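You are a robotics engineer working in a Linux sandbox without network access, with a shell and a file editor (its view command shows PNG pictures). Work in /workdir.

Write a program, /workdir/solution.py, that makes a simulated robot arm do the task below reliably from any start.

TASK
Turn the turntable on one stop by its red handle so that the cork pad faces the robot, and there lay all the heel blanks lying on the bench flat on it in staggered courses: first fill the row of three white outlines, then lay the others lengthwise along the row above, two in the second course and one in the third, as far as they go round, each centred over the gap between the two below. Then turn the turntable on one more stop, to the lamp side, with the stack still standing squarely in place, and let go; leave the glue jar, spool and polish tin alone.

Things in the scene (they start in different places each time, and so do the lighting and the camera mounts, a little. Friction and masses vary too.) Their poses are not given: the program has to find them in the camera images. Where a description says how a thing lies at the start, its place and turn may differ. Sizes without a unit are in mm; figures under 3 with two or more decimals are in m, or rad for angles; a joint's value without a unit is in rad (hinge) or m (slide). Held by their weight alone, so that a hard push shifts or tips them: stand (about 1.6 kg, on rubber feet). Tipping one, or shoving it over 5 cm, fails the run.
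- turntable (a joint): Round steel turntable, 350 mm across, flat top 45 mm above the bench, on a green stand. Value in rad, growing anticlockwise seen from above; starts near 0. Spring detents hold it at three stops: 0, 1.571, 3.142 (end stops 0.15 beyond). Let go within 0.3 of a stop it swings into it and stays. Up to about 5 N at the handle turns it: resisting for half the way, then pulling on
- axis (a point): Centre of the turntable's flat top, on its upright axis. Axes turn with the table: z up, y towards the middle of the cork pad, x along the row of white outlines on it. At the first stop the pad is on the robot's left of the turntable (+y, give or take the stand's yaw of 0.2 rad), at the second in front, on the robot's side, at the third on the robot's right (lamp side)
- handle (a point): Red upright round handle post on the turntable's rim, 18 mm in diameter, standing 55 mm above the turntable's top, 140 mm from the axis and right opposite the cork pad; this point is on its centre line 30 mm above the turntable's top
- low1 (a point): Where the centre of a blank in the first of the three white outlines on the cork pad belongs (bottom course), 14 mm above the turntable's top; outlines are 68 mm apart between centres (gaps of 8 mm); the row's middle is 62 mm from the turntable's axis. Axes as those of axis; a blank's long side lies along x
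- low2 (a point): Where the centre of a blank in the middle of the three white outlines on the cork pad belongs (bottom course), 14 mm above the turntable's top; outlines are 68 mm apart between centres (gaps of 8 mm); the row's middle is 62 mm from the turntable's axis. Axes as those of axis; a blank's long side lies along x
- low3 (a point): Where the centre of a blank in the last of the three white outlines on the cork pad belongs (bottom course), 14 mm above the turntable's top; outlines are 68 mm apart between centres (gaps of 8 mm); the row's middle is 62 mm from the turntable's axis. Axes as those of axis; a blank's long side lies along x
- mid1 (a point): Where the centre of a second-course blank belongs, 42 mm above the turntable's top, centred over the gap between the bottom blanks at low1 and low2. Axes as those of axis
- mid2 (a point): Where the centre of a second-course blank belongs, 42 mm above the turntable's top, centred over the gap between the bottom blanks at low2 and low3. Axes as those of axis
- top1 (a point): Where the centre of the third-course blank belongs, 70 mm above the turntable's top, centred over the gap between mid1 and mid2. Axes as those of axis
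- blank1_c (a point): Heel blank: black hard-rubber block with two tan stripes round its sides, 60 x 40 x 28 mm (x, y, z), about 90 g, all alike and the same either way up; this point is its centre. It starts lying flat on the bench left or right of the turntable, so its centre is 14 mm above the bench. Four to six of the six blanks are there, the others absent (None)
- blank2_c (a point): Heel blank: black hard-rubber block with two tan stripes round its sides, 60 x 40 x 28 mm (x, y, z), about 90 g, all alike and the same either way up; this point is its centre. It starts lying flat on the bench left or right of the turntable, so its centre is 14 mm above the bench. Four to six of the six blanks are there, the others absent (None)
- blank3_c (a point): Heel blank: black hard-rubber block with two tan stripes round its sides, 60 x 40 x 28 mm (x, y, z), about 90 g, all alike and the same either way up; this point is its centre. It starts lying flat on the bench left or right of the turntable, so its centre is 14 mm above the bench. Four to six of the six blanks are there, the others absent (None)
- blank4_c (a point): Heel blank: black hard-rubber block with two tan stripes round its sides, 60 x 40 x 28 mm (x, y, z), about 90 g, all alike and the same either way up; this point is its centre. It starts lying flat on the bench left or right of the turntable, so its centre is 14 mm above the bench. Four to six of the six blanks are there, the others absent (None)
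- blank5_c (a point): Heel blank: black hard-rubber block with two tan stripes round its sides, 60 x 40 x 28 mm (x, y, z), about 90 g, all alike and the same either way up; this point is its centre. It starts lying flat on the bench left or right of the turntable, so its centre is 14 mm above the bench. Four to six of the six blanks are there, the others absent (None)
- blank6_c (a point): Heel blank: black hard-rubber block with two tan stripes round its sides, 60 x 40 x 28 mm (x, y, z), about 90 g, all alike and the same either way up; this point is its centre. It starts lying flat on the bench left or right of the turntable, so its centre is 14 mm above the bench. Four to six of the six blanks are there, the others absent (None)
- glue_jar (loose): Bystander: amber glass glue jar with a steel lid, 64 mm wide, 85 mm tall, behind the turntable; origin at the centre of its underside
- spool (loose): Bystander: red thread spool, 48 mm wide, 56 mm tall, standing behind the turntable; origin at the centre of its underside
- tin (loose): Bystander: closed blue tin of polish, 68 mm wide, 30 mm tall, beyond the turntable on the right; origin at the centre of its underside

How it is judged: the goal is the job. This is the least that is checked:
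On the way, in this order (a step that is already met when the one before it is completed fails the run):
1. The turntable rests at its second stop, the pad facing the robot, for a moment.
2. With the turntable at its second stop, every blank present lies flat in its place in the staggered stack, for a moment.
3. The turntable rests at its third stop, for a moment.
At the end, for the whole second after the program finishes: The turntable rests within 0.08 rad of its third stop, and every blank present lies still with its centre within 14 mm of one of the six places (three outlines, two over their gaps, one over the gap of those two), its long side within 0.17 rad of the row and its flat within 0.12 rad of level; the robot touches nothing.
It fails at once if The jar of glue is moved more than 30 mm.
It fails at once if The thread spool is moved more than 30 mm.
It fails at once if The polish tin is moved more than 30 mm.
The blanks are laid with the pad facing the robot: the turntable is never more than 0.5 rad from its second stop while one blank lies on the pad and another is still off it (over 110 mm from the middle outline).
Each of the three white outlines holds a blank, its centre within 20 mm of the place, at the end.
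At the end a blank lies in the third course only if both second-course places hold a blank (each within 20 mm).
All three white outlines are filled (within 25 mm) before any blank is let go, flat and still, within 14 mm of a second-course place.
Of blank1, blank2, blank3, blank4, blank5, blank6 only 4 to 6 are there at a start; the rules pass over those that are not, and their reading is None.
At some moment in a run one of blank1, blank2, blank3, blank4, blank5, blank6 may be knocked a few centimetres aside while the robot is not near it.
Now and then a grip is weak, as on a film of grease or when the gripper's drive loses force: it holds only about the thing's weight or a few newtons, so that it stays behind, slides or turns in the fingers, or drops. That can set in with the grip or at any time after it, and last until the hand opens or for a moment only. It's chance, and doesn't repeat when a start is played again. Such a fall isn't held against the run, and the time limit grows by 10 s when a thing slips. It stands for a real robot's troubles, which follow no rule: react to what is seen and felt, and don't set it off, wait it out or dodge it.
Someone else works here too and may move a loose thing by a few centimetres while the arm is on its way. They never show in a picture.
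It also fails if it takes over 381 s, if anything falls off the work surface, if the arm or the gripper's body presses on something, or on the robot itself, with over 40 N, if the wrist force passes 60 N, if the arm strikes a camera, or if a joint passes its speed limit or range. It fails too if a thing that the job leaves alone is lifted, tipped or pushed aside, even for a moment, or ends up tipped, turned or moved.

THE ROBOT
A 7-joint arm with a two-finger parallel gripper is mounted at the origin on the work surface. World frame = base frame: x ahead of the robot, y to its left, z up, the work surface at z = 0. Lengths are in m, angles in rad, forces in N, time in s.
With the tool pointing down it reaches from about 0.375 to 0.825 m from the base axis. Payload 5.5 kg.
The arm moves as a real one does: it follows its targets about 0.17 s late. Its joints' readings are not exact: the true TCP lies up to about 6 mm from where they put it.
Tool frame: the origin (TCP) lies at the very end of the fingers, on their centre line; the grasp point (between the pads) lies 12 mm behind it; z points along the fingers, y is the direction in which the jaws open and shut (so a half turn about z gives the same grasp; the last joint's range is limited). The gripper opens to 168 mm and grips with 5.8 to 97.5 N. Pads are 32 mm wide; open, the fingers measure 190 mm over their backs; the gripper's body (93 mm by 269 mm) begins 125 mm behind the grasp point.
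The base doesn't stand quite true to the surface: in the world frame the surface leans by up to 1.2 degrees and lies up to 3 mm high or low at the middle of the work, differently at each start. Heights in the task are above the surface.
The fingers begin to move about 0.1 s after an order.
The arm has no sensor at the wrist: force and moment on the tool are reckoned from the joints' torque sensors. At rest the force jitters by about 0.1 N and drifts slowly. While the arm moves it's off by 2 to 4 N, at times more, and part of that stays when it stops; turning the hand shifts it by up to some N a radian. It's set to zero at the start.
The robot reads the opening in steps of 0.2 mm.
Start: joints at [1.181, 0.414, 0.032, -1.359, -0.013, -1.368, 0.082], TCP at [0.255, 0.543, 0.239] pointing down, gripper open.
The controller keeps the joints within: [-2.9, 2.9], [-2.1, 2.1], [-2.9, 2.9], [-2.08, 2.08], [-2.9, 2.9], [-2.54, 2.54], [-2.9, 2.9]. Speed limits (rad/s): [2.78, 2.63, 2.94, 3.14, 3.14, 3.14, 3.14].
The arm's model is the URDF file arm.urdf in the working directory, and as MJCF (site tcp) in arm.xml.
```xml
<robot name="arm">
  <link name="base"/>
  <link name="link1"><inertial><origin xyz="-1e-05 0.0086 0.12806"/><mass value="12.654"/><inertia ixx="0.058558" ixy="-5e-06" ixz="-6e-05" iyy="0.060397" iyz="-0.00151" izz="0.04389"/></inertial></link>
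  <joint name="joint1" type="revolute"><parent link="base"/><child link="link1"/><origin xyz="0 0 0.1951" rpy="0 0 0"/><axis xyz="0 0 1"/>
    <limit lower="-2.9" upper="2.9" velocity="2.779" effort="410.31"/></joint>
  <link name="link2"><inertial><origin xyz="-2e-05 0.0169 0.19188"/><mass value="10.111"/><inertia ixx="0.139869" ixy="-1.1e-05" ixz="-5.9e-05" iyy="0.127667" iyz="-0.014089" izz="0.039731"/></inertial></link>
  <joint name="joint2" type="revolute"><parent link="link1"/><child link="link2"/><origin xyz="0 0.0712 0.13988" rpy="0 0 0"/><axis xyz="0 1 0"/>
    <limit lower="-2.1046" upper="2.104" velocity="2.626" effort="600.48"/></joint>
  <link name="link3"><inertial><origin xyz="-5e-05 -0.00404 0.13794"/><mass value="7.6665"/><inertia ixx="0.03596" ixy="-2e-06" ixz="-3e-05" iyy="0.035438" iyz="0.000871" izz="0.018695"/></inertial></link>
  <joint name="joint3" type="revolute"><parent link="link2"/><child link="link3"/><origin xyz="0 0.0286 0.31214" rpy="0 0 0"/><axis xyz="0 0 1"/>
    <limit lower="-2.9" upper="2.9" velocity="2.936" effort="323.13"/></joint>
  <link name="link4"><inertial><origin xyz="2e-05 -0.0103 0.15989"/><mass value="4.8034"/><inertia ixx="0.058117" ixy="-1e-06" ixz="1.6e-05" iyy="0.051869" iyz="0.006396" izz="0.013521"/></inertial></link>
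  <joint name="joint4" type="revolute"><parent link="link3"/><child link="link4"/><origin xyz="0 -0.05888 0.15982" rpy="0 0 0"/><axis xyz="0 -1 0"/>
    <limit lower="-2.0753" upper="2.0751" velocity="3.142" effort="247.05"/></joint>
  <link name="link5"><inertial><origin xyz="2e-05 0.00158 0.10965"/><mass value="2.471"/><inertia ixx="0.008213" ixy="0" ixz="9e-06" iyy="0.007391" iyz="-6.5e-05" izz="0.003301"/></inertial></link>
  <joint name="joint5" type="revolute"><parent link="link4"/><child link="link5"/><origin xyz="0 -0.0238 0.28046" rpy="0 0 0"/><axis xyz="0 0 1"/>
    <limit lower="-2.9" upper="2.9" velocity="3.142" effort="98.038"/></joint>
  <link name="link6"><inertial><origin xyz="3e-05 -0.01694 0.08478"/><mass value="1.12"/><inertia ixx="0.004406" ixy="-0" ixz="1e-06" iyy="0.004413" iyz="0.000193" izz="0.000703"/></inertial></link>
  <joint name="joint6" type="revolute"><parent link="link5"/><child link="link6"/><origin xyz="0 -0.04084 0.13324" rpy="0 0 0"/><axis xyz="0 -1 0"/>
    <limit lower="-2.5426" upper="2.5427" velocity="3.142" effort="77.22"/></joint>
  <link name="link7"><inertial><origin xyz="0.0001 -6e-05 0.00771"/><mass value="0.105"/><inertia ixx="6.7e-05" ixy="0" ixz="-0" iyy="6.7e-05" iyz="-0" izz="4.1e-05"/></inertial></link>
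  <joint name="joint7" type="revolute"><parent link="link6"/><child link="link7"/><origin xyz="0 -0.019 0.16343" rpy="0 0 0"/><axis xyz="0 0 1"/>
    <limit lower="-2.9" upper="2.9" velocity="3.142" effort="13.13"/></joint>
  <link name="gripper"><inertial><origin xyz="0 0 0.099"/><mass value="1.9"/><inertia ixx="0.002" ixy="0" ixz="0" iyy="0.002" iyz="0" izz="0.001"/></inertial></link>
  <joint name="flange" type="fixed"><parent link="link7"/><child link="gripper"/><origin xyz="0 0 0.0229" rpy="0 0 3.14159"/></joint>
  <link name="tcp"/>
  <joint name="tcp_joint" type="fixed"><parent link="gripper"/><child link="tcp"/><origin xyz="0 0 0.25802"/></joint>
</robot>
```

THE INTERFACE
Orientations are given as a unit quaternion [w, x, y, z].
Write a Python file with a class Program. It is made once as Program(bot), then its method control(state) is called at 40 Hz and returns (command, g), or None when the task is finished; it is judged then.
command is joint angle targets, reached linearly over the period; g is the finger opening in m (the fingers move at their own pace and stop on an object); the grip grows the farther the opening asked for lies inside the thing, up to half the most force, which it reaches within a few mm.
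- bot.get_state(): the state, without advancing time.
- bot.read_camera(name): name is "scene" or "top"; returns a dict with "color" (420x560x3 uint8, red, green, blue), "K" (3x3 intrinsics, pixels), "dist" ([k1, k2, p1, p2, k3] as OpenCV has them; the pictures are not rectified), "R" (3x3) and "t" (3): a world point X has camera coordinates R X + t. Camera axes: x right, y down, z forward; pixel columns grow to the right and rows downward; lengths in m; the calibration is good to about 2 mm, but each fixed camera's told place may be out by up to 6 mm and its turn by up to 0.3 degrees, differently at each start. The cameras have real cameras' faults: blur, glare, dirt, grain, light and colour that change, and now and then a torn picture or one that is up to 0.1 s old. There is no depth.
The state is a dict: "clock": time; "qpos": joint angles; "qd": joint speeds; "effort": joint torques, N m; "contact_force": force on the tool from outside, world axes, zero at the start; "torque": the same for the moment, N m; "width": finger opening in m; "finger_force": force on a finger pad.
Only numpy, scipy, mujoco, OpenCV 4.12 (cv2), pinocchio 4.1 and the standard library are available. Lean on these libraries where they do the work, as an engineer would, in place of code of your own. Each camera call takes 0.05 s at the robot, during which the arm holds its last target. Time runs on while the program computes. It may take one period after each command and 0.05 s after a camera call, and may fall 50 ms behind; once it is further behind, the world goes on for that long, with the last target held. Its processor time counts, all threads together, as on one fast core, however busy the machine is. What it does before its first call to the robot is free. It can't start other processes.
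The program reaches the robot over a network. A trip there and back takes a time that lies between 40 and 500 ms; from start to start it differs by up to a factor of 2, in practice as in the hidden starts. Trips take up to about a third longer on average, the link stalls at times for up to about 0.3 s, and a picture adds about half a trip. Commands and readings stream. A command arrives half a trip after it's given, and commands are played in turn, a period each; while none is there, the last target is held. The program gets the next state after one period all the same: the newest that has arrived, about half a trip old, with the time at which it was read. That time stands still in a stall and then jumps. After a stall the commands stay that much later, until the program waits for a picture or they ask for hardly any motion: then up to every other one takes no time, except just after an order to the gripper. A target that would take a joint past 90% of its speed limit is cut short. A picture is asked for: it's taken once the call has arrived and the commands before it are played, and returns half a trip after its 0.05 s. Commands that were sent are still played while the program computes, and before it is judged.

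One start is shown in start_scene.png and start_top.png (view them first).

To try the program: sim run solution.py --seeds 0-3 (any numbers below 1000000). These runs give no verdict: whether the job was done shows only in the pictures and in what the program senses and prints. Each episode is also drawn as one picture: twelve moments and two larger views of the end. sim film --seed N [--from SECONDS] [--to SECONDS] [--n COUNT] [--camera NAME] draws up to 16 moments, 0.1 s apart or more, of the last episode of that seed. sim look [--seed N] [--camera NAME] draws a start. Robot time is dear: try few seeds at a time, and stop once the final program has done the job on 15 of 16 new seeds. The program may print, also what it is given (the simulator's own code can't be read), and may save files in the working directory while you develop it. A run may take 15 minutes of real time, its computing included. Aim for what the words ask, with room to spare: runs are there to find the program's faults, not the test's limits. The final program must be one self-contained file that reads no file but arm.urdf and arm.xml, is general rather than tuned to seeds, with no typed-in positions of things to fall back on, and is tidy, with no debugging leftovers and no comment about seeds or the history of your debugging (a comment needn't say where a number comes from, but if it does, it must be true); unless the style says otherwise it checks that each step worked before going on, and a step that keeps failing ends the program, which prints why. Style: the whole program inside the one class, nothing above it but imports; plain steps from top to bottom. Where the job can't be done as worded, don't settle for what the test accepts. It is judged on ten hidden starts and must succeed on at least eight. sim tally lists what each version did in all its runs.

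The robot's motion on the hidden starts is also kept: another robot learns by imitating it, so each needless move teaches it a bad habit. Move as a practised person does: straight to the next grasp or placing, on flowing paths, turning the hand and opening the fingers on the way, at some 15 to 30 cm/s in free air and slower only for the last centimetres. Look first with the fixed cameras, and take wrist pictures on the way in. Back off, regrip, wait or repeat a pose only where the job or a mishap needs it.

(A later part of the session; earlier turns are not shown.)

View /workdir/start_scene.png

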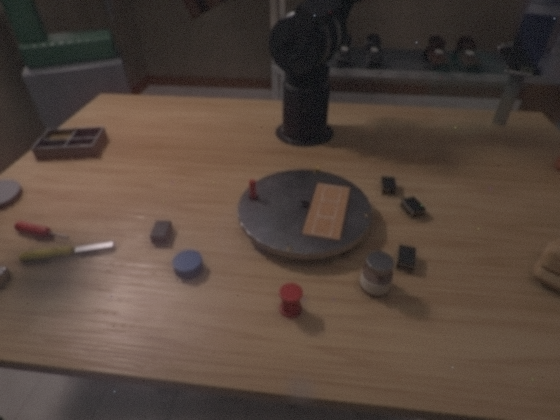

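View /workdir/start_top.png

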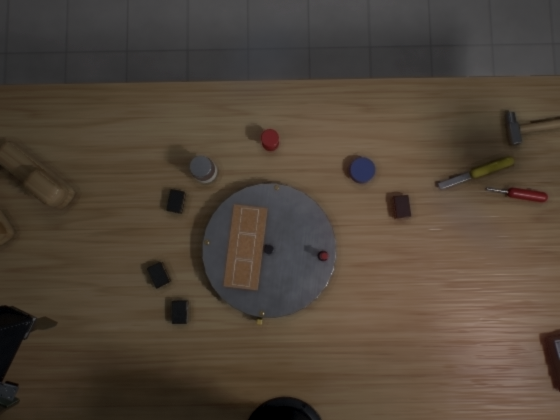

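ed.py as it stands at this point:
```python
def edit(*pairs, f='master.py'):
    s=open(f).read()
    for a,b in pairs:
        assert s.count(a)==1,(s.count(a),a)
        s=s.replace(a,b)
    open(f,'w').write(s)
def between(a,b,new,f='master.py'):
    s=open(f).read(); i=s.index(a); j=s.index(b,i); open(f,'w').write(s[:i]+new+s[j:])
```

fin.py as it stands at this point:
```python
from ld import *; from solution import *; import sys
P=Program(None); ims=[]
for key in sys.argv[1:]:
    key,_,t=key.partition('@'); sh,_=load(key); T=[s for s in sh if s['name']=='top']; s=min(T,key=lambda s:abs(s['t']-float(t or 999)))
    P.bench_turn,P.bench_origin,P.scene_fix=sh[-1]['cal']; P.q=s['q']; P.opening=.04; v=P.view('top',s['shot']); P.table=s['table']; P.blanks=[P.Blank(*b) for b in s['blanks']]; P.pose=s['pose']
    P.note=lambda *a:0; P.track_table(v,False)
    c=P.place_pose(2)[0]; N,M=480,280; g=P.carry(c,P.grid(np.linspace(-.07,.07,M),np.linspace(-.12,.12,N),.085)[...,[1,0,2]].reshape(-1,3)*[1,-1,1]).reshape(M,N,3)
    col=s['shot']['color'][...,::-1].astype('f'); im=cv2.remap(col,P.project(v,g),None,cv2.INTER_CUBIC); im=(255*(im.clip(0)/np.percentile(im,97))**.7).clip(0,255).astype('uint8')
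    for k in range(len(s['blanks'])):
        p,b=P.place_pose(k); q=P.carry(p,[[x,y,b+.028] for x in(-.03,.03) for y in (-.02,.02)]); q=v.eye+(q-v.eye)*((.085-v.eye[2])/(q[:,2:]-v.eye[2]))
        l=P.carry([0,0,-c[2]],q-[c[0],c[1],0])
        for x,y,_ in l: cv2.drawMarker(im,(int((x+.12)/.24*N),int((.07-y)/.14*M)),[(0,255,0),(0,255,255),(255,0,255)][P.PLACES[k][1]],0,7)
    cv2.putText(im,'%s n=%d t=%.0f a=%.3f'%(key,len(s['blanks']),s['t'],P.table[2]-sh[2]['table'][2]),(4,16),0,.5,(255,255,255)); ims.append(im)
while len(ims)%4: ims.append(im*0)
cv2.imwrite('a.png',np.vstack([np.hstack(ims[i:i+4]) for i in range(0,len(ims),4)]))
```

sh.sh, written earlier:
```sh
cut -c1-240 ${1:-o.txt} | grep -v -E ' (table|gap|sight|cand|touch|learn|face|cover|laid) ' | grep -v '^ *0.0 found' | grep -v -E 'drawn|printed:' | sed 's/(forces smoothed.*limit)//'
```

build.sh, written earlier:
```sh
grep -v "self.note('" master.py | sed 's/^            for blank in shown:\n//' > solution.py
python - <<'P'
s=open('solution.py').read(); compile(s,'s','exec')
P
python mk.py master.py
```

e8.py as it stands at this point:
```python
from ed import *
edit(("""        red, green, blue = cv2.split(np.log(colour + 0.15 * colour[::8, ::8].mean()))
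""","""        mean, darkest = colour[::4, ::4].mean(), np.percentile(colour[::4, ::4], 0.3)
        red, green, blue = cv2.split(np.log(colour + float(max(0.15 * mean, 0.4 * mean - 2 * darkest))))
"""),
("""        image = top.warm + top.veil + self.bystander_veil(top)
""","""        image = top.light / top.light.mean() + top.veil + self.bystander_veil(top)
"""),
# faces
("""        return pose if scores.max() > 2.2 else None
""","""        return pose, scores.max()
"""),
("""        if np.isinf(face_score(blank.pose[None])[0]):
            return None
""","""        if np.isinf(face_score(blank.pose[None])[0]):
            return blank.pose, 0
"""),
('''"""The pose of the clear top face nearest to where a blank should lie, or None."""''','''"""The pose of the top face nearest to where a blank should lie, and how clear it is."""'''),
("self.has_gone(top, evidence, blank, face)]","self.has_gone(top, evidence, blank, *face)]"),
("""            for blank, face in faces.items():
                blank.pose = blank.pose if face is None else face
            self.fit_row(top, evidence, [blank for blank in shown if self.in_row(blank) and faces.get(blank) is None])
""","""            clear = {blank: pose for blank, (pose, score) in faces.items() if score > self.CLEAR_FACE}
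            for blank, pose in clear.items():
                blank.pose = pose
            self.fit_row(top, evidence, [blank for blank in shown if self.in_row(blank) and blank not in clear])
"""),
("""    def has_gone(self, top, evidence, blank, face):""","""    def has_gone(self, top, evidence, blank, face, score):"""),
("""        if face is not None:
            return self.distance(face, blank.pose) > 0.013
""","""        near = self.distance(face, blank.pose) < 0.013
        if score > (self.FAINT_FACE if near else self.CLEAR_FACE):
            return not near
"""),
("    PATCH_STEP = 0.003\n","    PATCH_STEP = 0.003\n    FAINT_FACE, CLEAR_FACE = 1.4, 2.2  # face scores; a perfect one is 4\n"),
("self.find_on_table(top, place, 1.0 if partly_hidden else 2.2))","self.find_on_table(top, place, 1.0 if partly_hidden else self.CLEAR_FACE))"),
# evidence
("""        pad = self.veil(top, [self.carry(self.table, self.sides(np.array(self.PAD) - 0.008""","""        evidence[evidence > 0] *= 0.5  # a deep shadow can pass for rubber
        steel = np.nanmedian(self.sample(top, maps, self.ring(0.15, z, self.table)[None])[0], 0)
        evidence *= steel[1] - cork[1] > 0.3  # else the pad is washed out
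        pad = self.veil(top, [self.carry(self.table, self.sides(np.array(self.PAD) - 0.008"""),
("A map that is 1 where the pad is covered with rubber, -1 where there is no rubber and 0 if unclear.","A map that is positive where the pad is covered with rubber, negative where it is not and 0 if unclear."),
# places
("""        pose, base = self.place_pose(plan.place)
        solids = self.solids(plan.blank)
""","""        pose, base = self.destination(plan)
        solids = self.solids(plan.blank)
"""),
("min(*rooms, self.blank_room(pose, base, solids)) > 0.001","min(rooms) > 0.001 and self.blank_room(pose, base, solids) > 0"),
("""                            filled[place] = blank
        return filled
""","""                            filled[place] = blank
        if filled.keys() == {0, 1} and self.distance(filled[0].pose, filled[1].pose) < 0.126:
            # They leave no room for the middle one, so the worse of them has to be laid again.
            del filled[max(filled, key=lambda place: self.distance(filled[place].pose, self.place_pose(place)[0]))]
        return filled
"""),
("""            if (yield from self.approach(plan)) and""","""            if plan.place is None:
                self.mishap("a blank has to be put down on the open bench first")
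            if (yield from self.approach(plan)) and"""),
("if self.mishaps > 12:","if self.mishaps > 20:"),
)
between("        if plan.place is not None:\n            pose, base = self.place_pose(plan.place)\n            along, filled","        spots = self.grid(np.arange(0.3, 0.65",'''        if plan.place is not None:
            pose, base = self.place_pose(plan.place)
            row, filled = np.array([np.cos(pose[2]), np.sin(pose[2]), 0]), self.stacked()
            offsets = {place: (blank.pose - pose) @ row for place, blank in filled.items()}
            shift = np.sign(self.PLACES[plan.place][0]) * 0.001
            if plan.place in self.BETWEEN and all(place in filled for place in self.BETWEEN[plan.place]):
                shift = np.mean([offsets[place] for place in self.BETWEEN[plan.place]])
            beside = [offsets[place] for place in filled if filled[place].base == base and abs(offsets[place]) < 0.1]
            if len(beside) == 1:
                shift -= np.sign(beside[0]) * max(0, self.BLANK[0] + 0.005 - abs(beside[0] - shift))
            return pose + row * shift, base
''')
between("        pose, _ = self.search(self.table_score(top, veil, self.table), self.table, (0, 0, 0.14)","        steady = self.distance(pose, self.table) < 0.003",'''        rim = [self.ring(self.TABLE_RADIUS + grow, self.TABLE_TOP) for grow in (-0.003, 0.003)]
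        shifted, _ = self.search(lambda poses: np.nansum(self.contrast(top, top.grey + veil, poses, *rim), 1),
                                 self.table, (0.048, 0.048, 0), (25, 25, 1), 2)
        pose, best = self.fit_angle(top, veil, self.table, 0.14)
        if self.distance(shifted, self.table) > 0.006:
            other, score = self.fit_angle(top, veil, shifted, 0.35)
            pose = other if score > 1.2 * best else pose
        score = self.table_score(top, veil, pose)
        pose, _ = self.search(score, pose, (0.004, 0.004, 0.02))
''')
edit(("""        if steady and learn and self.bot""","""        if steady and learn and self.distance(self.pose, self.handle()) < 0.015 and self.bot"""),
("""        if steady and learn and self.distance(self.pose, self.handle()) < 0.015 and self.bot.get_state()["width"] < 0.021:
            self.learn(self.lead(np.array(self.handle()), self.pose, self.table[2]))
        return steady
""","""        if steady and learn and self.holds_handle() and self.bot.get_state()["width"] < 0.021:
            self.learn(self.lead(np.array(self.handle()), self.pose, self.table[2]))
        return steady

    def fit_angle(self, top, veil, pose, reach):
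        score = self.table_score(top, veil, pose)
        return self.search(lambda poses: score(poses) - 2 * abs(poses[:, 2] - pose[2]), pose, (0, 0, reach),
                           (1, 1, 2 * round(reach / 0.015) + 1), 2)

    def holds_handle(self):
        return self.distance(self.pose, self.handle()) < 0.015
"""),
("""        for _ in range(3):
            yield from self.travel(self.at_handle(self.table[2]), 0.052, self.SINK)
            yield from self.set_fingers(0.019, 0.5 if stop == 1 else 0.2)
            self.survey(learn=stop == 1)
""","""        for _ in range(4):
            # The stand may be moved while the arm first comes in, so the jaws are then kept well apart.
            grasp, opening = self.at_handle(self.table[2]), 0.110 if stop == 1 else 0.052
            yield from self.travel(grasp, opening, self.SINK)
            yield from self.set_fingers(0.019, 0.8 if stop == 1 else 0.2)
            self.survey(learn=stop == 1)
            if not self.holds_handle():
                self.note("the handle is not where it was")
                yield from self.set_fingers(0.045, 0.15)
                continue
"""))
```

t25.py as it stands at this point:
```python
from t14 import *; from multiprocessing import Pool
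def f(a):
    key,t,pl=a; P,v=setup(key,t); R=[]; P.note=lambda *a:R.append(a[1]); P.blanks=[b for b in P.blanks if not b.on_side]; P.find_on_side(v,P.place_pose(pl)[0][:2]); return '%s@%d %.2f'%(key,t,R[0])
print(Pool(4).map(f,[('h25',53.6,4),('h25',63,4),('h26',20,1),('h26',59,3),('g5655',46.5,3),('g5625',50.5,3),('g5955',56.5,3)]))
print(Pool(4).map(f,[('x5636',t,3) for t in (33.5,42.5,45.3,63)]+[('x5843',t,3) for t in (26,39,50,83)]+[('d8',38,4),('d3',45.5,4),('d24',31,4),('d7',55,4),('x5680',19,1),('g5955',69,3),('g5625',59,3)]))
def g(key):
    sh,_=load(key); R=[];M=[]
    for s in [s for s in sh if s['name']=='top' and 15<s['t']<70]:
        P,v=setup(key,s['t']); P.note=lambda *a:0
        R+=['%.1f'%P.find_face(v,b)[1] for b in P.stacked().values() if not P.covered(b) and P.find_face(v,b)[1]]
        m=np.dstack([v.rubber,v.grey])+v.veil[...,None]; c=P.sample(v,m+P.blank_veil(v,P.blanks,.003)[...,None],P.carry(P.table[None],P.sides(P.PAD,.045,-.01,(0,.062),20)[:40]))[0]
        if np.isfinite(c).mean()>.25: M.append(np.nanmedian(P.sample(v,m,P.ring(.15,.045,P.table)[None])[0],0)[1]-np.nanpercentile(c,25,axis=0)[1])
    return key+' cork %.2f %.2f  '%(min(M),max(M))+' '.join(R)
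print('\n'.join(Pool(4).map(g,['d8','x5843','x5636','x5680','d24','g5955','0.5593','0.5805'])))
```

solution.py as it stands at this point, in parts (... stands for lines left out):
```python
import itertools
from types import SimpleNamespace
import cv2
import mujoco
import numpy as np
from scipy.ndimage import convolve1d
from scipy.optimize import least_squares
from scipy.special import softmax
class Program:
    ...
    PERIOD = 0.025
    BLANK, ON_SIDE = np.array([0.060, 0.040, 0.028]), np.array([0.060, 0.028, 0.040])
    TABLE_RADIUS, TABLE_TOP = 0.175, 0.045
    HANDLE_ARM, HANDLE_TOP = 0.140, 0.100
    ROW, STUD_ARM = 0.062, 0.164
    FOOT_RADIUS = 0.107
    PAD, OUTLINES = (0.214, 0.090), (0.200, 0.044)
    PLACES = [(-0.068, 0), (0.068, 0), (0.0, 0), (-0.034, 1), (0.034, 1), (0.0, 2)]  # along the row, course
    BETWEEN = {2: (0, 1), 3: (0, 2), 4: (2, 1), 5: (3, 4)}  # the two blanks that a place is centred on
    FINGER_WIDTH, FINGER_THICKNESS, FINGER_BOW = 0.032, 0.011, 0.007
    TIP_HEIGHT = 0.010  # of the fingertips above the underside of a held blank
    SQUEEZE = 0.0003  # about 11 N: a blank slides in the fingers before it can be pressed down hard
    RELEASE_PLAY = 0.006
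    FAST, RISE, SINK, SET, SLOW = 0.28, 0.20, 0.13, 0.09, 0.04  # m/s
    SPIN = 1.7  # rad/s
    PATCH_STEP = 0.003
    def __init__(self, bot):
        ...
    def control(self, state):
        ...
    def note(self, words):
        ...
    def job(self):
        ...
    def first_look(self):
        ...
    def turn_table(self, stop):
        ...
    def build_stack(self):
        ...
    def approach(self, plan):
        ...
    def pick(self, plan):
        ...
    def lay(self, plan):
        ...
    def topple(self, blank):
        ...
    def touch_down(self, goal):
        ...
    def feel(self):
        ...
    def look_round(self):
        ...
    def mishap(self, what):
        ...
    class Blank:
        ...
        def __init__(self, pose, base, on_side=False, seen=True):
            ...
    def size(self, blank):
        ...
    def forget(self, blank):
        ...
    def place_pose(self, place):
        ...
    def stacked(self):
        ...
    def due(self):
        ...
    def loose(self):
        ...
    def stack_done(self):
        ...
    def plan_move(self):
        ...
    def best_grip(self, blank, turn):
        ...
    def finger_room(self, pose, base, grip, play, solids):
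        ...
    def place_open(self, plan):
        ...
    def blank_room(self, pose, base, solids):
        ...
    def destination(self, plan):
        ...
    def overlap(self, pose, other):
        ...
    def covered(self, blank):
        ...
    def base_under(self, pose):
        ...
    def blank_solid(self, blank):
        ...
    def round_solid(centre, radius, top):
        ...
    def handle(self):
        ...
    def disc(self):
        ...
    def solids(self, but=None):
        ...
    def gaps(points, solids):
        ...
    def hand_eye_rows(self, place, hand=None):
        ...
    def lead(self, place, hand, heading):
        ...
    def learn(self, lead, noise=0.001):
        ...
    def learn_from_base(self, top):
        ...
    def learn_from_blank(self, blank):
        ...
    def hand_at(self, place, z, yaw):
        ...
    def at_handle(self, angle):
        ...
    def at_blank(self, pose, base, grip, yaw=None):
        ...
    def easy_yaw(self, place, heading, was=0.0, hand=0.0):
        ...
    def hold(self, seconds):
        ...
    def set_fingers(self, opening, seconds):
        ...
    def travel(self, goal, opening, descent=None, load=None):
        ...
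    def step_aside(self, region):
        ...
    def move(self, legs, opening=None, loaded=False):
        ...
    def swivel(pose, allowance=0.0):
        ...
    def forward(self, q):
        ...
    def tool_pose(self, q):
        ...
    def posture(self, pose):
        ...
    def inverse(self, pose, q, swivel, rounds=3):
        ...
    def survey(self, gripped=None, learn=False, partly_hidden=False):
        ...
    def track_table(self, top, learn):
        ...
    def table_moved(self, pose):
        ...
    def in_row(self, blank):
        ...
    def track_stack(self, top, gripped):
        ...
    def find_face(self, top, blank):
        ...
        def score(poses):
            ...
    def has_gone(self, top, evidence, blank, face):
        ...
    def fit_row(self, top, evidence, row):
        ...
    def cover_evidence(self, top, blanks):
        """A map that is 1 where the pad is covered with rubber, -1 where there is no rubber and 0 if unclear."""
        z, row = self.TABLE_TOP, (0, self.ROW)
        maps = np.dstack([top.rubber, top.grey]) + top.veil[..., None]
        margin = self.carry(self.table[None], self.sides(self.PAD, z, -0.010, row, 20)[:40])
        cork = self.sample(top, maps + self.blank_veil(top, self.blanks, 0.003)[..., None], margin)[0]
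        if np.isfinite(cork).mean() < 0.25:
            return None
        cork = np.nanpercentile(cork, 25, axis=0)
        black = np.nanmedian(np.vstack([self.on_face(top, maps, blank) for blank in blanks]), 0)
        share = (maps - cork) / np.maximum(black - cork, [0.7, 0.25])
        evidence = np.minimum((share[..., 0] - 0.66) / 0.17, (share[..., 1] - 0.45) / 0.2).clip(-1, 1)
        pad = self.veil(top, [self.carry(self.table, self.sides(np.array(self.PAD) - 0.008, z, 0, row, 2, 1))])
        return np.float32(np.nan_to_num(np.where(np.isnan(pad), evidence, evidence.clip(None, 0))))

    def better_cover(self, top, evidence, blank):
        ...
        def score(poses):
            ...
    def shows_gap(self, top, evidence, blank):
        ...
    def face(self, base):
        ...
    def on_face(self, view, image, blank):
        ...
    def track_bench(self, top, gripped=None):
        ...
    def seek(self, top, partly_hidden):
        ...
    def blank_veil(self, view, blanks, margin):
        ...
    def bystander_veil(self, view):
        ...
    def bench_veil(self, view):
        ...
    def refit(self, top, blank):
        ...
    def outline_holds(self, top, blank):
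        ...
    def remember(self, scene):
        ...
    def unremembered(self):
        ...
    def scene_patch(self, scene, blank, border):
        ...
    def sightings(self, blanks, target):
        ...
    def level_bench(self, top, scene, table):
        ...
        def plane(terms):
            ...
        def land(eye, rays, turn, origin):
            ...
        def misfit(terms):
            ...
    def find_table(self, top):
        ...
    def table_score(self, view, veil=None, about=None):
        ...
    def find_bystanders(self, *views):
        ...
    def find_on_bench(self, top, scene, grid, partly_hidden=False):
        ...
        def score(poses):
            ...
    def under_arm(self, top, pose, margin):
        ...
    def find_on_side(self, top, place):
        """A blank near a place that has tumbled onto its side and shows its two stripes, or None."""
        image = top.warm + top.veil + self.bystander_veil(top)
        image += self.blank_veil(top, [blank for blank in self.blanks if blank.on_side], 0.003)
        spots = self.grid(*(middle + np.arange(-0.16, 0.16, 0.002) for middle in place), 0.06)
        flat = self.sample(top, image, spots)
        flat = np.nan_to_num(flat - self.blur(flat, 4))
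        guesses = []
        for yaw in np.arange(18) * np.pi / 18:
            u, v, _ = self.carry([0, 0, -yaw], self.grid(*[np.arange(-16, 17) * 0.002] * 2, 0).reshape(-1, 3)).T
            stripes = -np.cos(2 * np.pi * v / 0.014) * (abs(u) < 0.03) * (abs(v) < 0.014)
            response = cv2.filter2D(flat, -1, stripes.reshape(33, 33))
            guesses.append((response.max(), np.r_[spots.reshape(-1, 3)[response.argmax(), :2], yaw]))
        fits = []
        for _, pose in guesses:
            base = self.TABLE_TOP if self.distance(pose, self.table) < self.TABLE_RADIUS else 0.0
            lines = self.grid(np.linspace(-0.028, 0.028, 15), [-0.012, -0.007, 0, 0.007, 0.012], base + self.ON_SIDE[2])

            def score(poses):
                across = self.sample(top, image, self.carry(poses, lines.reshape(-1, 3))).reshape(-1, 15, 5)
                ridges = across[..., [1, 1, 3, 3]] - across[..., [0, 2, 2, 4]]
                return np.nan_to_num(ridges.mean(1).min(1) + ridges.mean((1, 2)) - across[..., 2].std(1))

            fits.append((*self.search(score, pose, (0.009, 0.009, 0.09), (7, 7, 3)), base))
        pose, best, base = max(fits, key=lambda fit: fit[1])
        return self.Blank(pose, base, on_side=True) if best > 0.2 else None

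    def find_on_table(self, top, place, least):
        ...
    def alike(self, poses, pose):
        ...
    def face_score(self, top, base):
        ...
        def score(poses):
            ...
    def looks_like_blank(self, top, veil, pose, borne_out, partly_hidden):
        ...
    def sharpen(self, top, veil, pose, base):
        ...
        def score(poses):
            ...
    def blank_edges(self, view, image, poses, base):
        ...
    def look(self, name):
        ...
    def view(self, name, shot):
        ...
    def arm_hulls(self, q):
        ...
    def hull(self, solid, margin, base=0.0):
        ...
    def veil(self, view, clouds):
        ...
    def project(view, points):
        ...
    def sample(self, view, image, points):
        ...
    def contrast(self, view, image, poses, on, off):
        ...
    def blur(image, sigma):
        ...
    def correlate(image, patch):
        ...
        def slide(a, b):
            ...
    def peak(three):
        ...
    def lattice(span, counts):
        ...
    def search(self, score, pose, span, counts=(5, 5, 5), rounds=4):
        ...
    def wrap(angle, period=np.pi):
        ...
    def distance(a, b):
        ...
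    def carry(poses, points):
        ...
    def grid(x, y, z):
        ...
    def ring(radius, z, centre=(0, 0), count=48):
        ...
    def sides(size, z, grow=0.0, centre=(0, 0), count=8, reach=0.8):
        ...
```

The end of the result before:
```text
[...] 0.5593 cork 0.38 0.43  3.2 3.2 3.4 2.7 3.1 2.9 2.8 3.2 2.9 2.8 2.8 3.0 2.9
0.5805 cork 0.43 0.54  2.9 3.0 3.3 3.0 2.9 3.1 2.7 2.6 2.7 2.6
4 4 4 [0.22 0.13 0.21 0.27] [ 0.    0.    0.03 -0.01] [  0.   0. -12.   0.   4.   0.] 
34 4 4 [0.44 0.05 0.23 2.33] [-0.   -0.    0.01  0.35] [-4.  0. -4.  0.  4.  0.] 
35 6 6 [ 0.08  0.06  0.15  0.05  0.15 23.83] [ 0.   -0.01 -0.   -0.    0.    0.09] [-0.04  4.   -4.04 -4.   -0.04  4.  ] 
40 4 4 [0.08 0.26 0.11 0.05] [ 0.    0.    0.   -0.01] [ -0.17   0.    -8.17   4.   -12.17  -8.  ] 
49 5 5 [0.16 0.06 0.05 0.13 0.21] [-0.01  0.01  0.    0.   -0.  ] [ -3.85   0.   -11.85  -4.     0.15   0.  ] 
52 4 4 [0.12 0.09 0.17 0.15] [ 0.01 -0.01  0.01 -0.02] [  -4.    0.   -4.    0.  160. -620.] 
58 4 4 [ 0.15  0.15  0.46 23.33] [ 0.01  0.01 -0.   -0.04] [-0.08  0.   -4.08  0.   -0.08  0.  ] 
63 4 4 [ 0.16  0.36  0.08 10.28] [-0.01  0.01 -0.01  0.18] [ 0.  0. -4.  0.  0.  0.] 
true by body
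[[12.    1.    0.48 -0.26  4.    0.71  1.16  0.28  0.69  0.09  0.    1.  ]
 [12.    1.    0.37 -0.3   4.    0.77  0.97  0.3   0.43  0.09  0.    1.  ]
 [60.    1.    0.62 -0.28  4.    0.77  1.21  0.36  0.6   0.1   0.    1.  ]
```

```bash
cd /workdir && python - <<'E'
from ed import *
edit(("""        image = top.light / top.light.mean() + top.veil + self.bystander_veil(top)
        image += self.blank_veil(top, [blank for blank in self.blanks if blank.on_side], 0.003)
""","""        veil = top.veil + self.bystander_veil(top) + self.blank_veil(top, self.blanks, 0)
        image = top.light / np.nanstd(top.light + veil) + veil
"""),
("""        share = (maps - cork) / np.maximum(black - cork, [0.7, 0.25])
""","""        tint = np.nanmedian(self.sample(top, maps[..., 1].copy(), self.ring(0.15, z, self.table)[None])) - cork[1]
        share = (maps - cork) / np.maximum(black - cork, np.array([1.4, 0.5]) * np.clip(tint, 0.3, 0.5))
"""),
("""        steel = np.nanmedian(self.sample(top, maps, self.ring(0.15, z, self.table)[None])[0], 0)
        evidence *= steel[1] - cork[1] > 0.3  # else the pad is washed out
""","""        evidence *= tint > 0.33  # else glare has washed the cork out to the colour of the steel
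"""),("maps[..., 1].copy(), self.ring","top.grey + top.veil, self.ring"))
E
sed -i 's/P.blanks=\[b for b in P.blanks if not b.on_side\]/st=P.stacked(); P.blanks=[b for k,b in st.items() if k!=pl]/' t25.py; python t25.py | head -2
```

```text
['h25@53 1.48', 'h25@63 1.40', 'h26@20 1.45', 'h26@59 1.85', 'g5655@46 1.13', 'g5625@50 1.17', 'g5955@56 0.99']
['x5636@33 0.30', 'x5636@42 0.29', 'x5636@45 0.28', 'x5636@63 0.29', 'x5843@26 0.47', 'x5843@39 0.51', 'x5843@50 0.44', 'x5843@83 0.45', 'd8@38 0.15', 'd3@45 0.04', 'd24@31 0.19', 'd7@55 0.15', 'x5680@19 0.28', 'g5955@69 0.30', 'g5625@59 0.00']
Exception ignored on flushing sys.stdout:
BrokenPipeError: [Errno 32] Broken pipe
```

```bash
cd /workdir && python - <<'E'
from ed import *
edit(("on_side=True) if best > 0.2 else","on_side=True) if best > 0.7 else"))
E
sh build.sh; awk 'length>120{print NR": "$0}' solution.py; sim run dev.py --seeds 210,234,239 > o2.txt; sh sh.sh o2.txt; sed -n '/seed 239: /,$p' o2.txt | awk '$1>1 && $1<20' | grep -E 'table|learn|laid';  python fin.py $(grep file o2.txt | awk '{print $2}')
```

View /workdir/a.png

```text
seed 210: ran (57.04 s, 1.4 s of it while the program computed)
  peaks : {'wrist_N': 17.99, 'joint_speed': 0.68}; upsets: ['blank1 was moved 23 mm at 3.0 s', 'blank3 knocked at 45.2 s']
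    file 0.5843
    0.0 6 blanks found
    6.0 a blank is not where it was
    6.0 scand 0.2088 [0.5761 0.168  2.9671] 0.045
    6.0 found [0.4547 0.2596 0.2119] 0.0
    10.7 plan [ 0.5891 -0.2778  0.2005] 0 0.0 0 0.013 0.013
    16.5 plan [0.4547 0.2611 0.2191] 1 0.0 0 0.013 0.013
    22.7 plan [0.3625 0.2803 0.2861] 2 0.0 0 0.013 0.013
    29.2 plan [ 0.3584 -0.27    0.2973] 3 0.0 0 0.013 0.013
    35.4 plan [ 0.589   0.2998 -0.201 ] 4 0.0 0 0.013 0.013
    42.1 plan [ 0.4706 -0.3272  0.2748] 5 0.0 0 0.013 0.013
    55.3 done: turned by 3.14 rad, blanks seen within 6 mm
seed 234: ran (69.03 s, 1.48 s of it while the program computed)
  peaks : {'wrist_N': 17.52, 'joint_speed': 0.58}; upsets: ['blank1 was moved 15 mm at 3.0 s', 'blank4 knocked at 39.7 s']
    file 0.5636
    0.0 4 blanks found
    5.9 a blank is not where it was
    5.9 scand 0.2071 [0.4404 0.1208 3.0571] 0.045
    5.9 found [ 0.3904  0.2791 -0.0983] 0.0
    11.2 plan [ 0.3908  0.2791 -0.0983] 1 0.0 0 0.013 0.013
    17.3 plan [0.4969 0.3203 0.0531] 0 0.0 0 0.013 0.013
    23.9 plan [ 0.5264 -0.2437 -0.3045] 2 0.0 0 0.013 0.013
    30.7 plan [ 0.3578 -0.3532  0.3094] 3 0.0 0 0.013 0.013
    40.5 the stack has been disturbed
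    41.7 plan [0.4344 0.0162 1.4692] None 0.0 0 0.013 0.013
    41.7 a blank has to be put down on the open bench first
    47.1 plan [ 0.4402 -0.0163  1.5911] 0 0.0 0 0.013 0.013
    50.5 a blank is not where it was
    50.5 scand 0.0 [ 0.4873 -0.1447 -0.2657] 0.0
    50.5 found [ 0.3793 -0.1967 -1.6416] 0.0
    54.4 plan [ 0.3795 -0.1967 -1.6416] 3 0.0 0 0.013 0.013
    67.2 done: turned by 3.15 rad, blanks seen within 3 mm
seed 239: ran (44.0 s, 0.88 s of it while the program computed)
  peaks : {'wrist_N': 19.63, 'joint_speed': 0.68}; upsets: ['stand was moved 24 mm at 2.8 s']
    file 0.5680
    0.0 4 blanks found
    5.5 the handle is not where it was
    11.6 plan [ 0.5676 -0.2523  0.2466] 0 0.0 0 0.013 0.013
    17.2 plan [ 0.6413  0.2597 -0.3649] 1 0.0 0 0.013 0.013
    23.5 plan [ 0.3886  0.3239 -0.5048] 2 0.0 0 0.013 0.013
    29.9 plan [ 0.3642 -0.2698 -0.1787] 3 0.0 0 0.013 0.013
    42.3 done: turned by 3.14 rad, blanks seen within 8 mm
3 run
    5.5 table [  -9.28   -235.52     17.9374]
    5.5 table [-0.608  0.     2.56 ]
    8.4 table [ 0.128   0.     15.9556]
    8.4 learn -2.2464 4.9214
    11.0 table [ -2.      -0.48   -63.4222]
    11.0 learn 8.9381 3.8314
    11.0 table [ 0.928 -0.672  2.92 ]
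    14.7 table [  0.192   -0.32   -28.1689]
```

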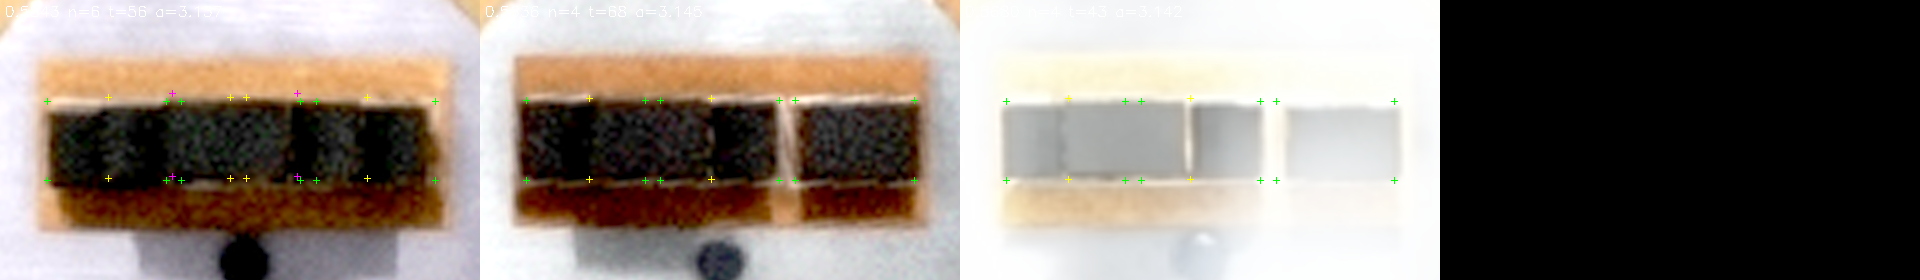

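```bash
cd /workdir && python - <<'E'
from ed import *
edit(("""        return self.distance(self.pose, self.handle()) < 0.015
""","""        \"\"\"Whether the handle, as last seen, stands between the pads.\"\"\"
        grasp = self.at_handle(self.table[2])
        along_pads = self.distance(self.pose, self.table) - self.distance(grasp, self.table)
        return abs(along_pads) < 0.010 and self.distance(self.pose, grasp) < 0.025
"""),
("""            grasp, opening = self.at_handle(self.table[2]), 0.110 if stop == 1 else 0.052
            yield from self.travel(grasp, opening, self.SINK)
""","""            yield from self.travel(self.at_handle(self.table[2]), 0.110 if stop == 1 else 0.052, self.SINK)
"""))
E
sh build.sh; awk 'length>120{print NR": "$0}' solution.py; grep -n "self.note" solution.py; sim run solution.py --seeds 300-307 > f2.txt; sh sh.sh f2.txt; grep drawn f2.txt
```

```text
79:            self.note("the stack is out of place after the turn, turning back")
85:        self.note(f"done: turned by {self.table[2] - self.stops[0]:.2f} rad, blanks seen within {1000 * worst:.0f} mm")
109:        self.note(f"{len(self.blanks)} blanks found")
125:                self.note("the handle is not where it was")
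140:            self.note("the turntable did not come along")
269:        self.note(what)
seed 300: ran (50.44 s, 0.78 s of it while the program computed)
  peaks : {'wrist_N': 19.67, 'joint_speed': 0.68}; upsets: ['blank1 was moved 15 mm at 2.8 s']
    0.0 s: 5 blanks found
    6.1 s: a blank is not where it was
    48.8 s: done: turned by 3.13 rad, blanks seen within 5 mm
seed 301: ran (45.31 s, 0.72 s of it while the program computed)
  peaks : {'wrist_N': 18.58, 'joint_speed': 0.64}; upsets: ['blank1 was moved 23 mm at 2.6 s']
    0.0 s: 4 blanks found
    5.9 s: a blank is not where it was
    43.6 s: done: turned by 3.14 rad, blanks seen within 2 mm
seed 302: ran (41.73 s, 0.6 s of it while the program computed)
  peaks : {'wrist_N': 18.57, 'joint_speed': 0.68}; upsets: ['blank1 was moved 35 mm at 9.3 s']
    0.0 s: 4 blanks found
    10.2 s: a blank has been moved by 31 mm
    40.1 s: done: turned by 3.15 rad, blanks seen within 4 mm
seed 303: ran (41.64 s, 0.72 s of it while the program computed)
  peaks : {'wrist_N': 17.4, 'joint_speed': 0.7}
    0.0 s: 4 blanks found
    40.0 s: done: turned by 3.14 rad, blanks seen within 5 mm
seed 304: ran (42.52 s, 0.42 s of it while the program computed)
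  peaks : {'wrist_N': 18.81, 'joint_speed': 0.68}
    0.0 s: 4 blanks found
    40.8 s: done: turned by 3.14 rad, blanks seen within 6 mm
seed 305: ran (60.81 s, 0.78 s of it while the program computed)
  peaks : {'wrist_N': 18.67, 'joint_speed': 0.69}; upsets: ['blank1 was moved 32 mm at 2.2 s', 'blank2 knocked at 19.4 s']
    0.0 s: 6 blanks found
    5.8 s: a blank is not where it was
    19.9 s: a blank is not where it was
    58.8 s: done: turned by 3.14 rad, blanks seen within 8 mm
seed 306: ran (53.2 s, 0.78 s of it while the program computed)
  peaks : {'wrist_N': 20.24, 'joint_speed': 0.73}; upsets: ['blank1 was moved 31 mm at 4.2 s']
    0.0 s: 5 blanks found
    8.8 s: a blank is not where it was
    51.5 s: done: turned by 3.14 rad, blanks seen within 3 mm
seed 307: ran (65.41 s, 0.72 s of it while the program computed)
  peaks : {'wrist_N': 18.94, 'joint_speed': 0.64}
    0.0 s: 6 blanks found
    14.2 s: a blank slipped from the fingers
    63.7 s: done: turned by 3.14 rad, blanks seen within 4 mm
8 run
seed 300 drawn, picture: /workdir/pics/film_109_300.png
seed 301 drawn, picture: /workdir/pics/film_109_301.png
seed 302 drawn, picture: /workdir/pics/film_109_302.png
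seed 303 drawn, picture: /workdir/pics/film_109_303.png
seed 304 drawn, picture: /workdir/pics/film_109_304.png
seed 305 drawn, picture: /workdir/pics/film_109_305.png
seed 306 drawn, picture: /workdir/pics/film_109_306.png
seed 307 drawn, picture: /workdir/pics/film_109_307.png
```

View /workdir/pics/film_109_307.png

```bash
cd /workdir && sed -n '/seed 307: /,$p' f2.txt | head -8; python -c "
import cv2; print(cv2.imread('pics/film_109_307.png').shape)"; sim film --seed 307 --from 12.6 --to 15.6 --n 16 --camera scene
```

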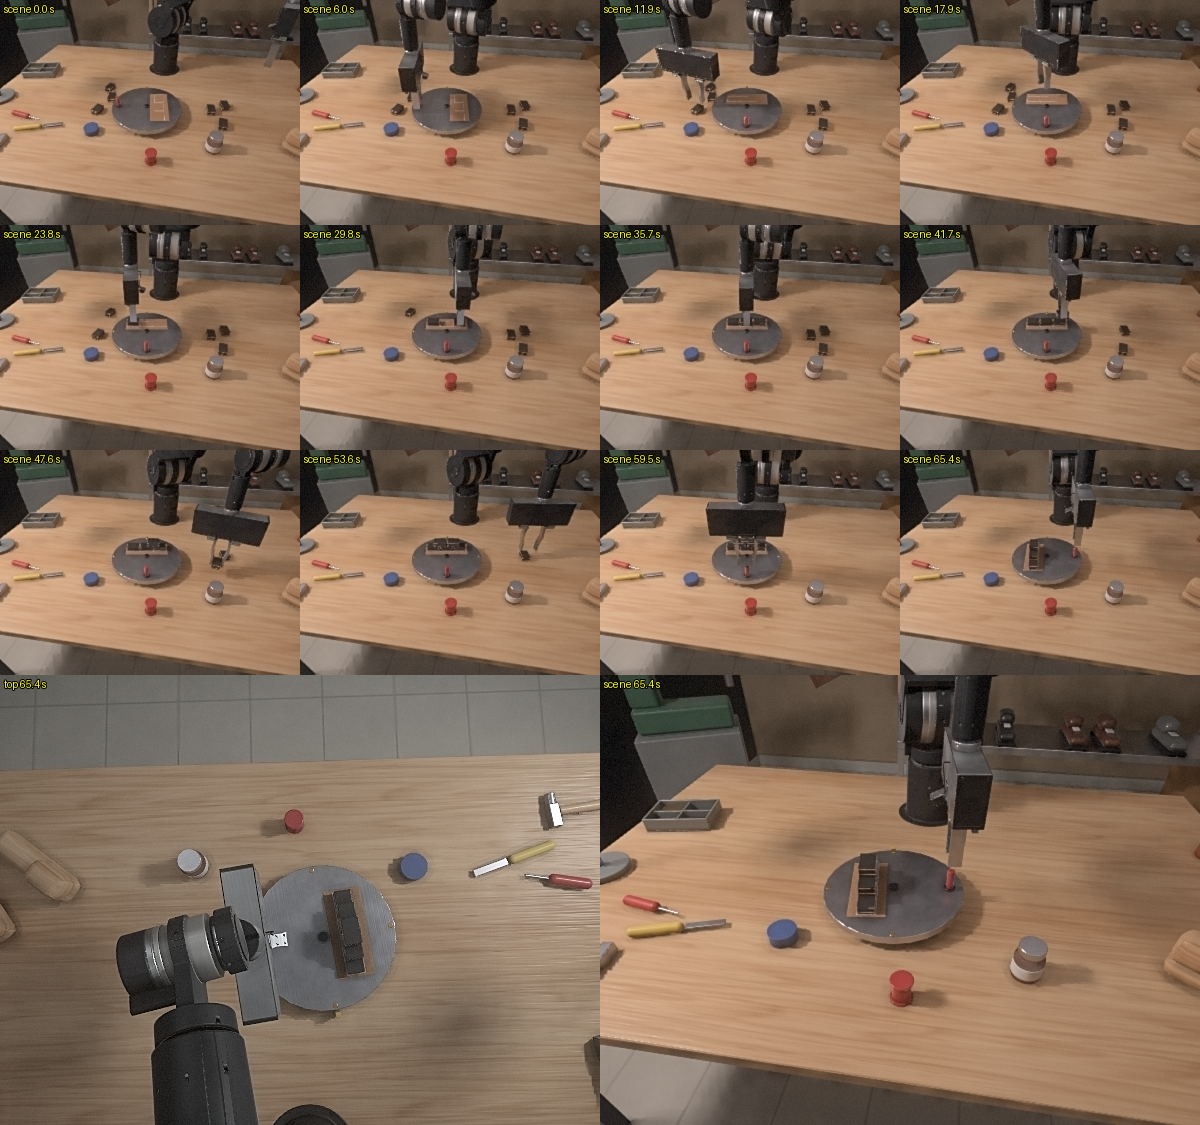

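```text
seed 307: ran (65.41 s, 0.72 s of it while the program computed)
  peaks (forces smoothed over 0.04 s; joint_speed as a share of its limit): {'wrist_N': 18.94, 'joint_speed': 0.64}
  printed:
    0.0 s: 6 blanks found
    14.2 s: a blank slipped from the fingers
    63.7 s: done: turned by 3.14 rad, blanks seen within 4 mm
seed 300 drawn, picture: /workdir/pics/film_109_300.png
seed 301 drawn, picture: /workdir/pics/film_109_301.png
(1125, 1200, 3)
picture: /workdir/pics/part_5_307.png
```

View /workdir/pics/part_5_307.png

```bash
cd /workdir && sim run solution.py --seeds 308-315 > f3.txt; sh sh.sh f3.txt; grep drawn f3.txt | head -1
```

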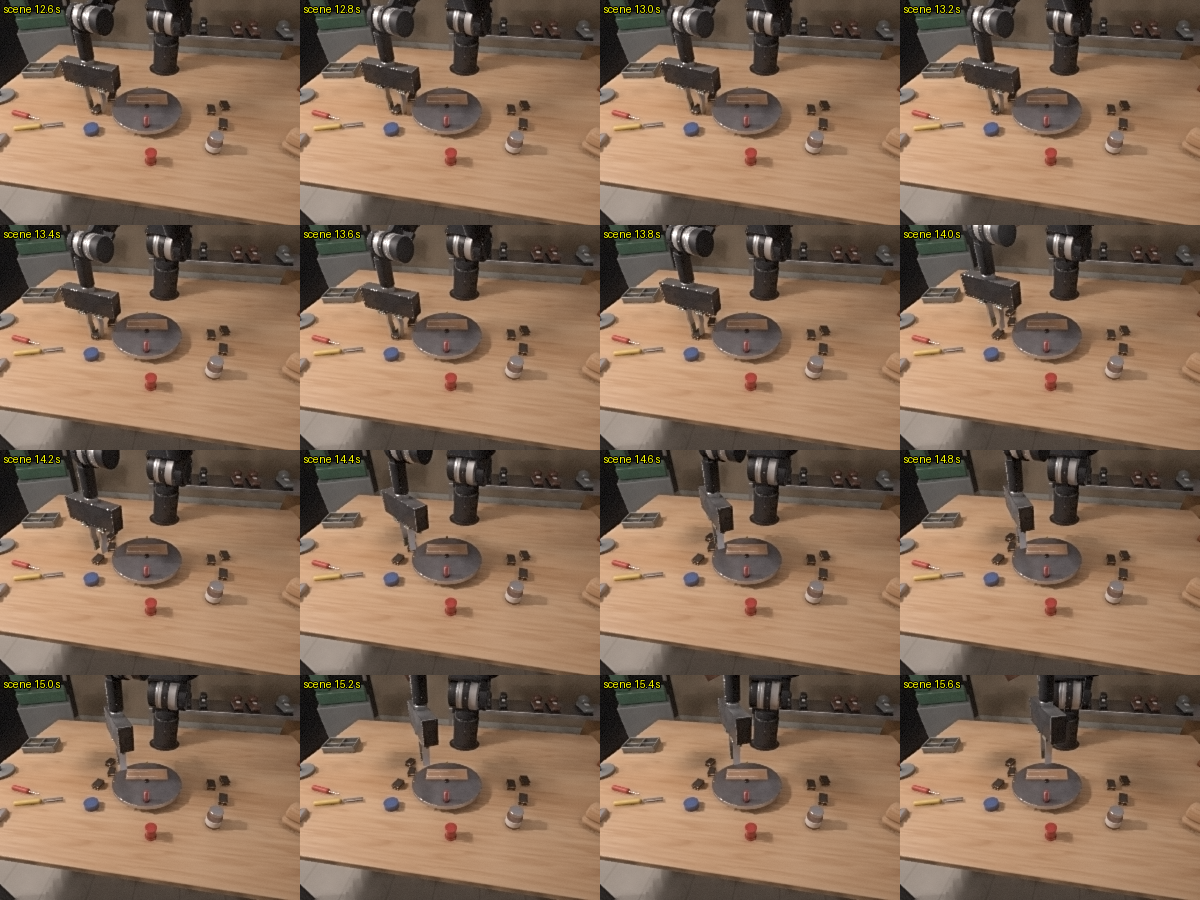

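```text
seed 308: ran (55.81 s, 0.79 s of it while the program computed)
  peaks : {'wrist_N': 18.9, 'joint_speed': 0.59}; upsets: ['blank1 was moved 21 mm at 4.4 s', 'blank3 knocked at 53.1 s']
    0.0 s: 6 blanks found
    6.0 s: a blank is not where it was
    54.2 s: done: turned by 3.15 rad, blanks seen within 4 mm
seed 309: ran (54.08 s, 0.69 s of it while the program computed)
  peaks : {'wrist_N': 18.5, 'joint_speed': 0.65}; upsets: ['blank2 knocked at 41.4 s']
    0.0 s: 6 blanks found
    52.5 s: done: turned by 3.14 rad, blanks seen within 4 mm
seed 310: ran (56.28 s, 0.45 s of it while the program computed)
  peaks : {'wrist_N': 20.66, 'joint_speed': 0.7}
    0.0 s: 6 blanks found
    54.6 s: done: turned by 3.14 rad, blanks seen within 4 mm
seed 311: ran (83.68 s, 1.12 s of it while the program computed)
  peaks : {'wrist_N': 20.13, 'joint_speed': 0.68}; upsets: ['blank3 knocked at 42.2 s']
    0.0 s: 6 blanks found
    44.2 s: the stack has been disturbed
    45.8 s: a blank has to be put down on the open bench first
    60.7 s: a blank has to be put down on the open bench first
    82.0 s: done: turned by 3.14 rad, blanks seen within 6 mm
seed 312: ran (53.97 s, 1.6 s of it while the program computed)
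  peaks : {'wrist_N': 18.62, 'joint_speed': 0.66}; upsets: ['blank1 was moved 31 mm at 2.5 s', 'blank2 knocked at 22.6 s']
    0.0 s: 4 blanks found
    5.8 s: a blank is not where it was
    24.7 s: the stack has been disturbed
    44.6 s: the stack has been disturbed
    46.5 s: the stack has been disturbed
    46.5 s: the stack is out of place after the turn, turning back
    Stopped: no blank leaves room for the fingers
seed 313: ran (49.01 s, 0.69 s of it while the program computed)
  peaks : {'wrist_N': 15.73, 'joint_speed': 0.69}; upsets: ['stand was moved 16 mm at 2.9 s']
    0.0 s: 5 blanks found
    5.7 s: the handle is not where it was
    47.2 s: done: turned by 3.13 rad, blanks seen within 3 mm
seed 314: ran (81.91 s, 1.22 s of it while the program computed)
  peaks : {'wrist_N': 19.37, 'joint_speed': 0.71}; upsets: ['blank1 was moved 18 mm at 2.5 s', 'blank4 knocked at 38.8 s']
    0.0 s: 6 blanks found
    5.9 s: a blank is not where it was
    45.5 s: the stack has been disturbed
    46.6 s: a blank has to be put down on the open bench first
    52.2 s: the stack has been disturbed
    80.3 s: done: turned by 3.15 rad, blanks seen within 6 mm
seed 315: ran (43.56 s, 0.88 s of it while the program computed)
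  peaks : {'wrist_N': 20.68, 'joint_speed': 0.67}
    0.0 s: 4 blanks found
    41.8 s: done: turned by 3.14 rad, blanks seen within 3 mm
8 run
seed 308 drawn, picture: /workdir/pics/film_117_308.png
```

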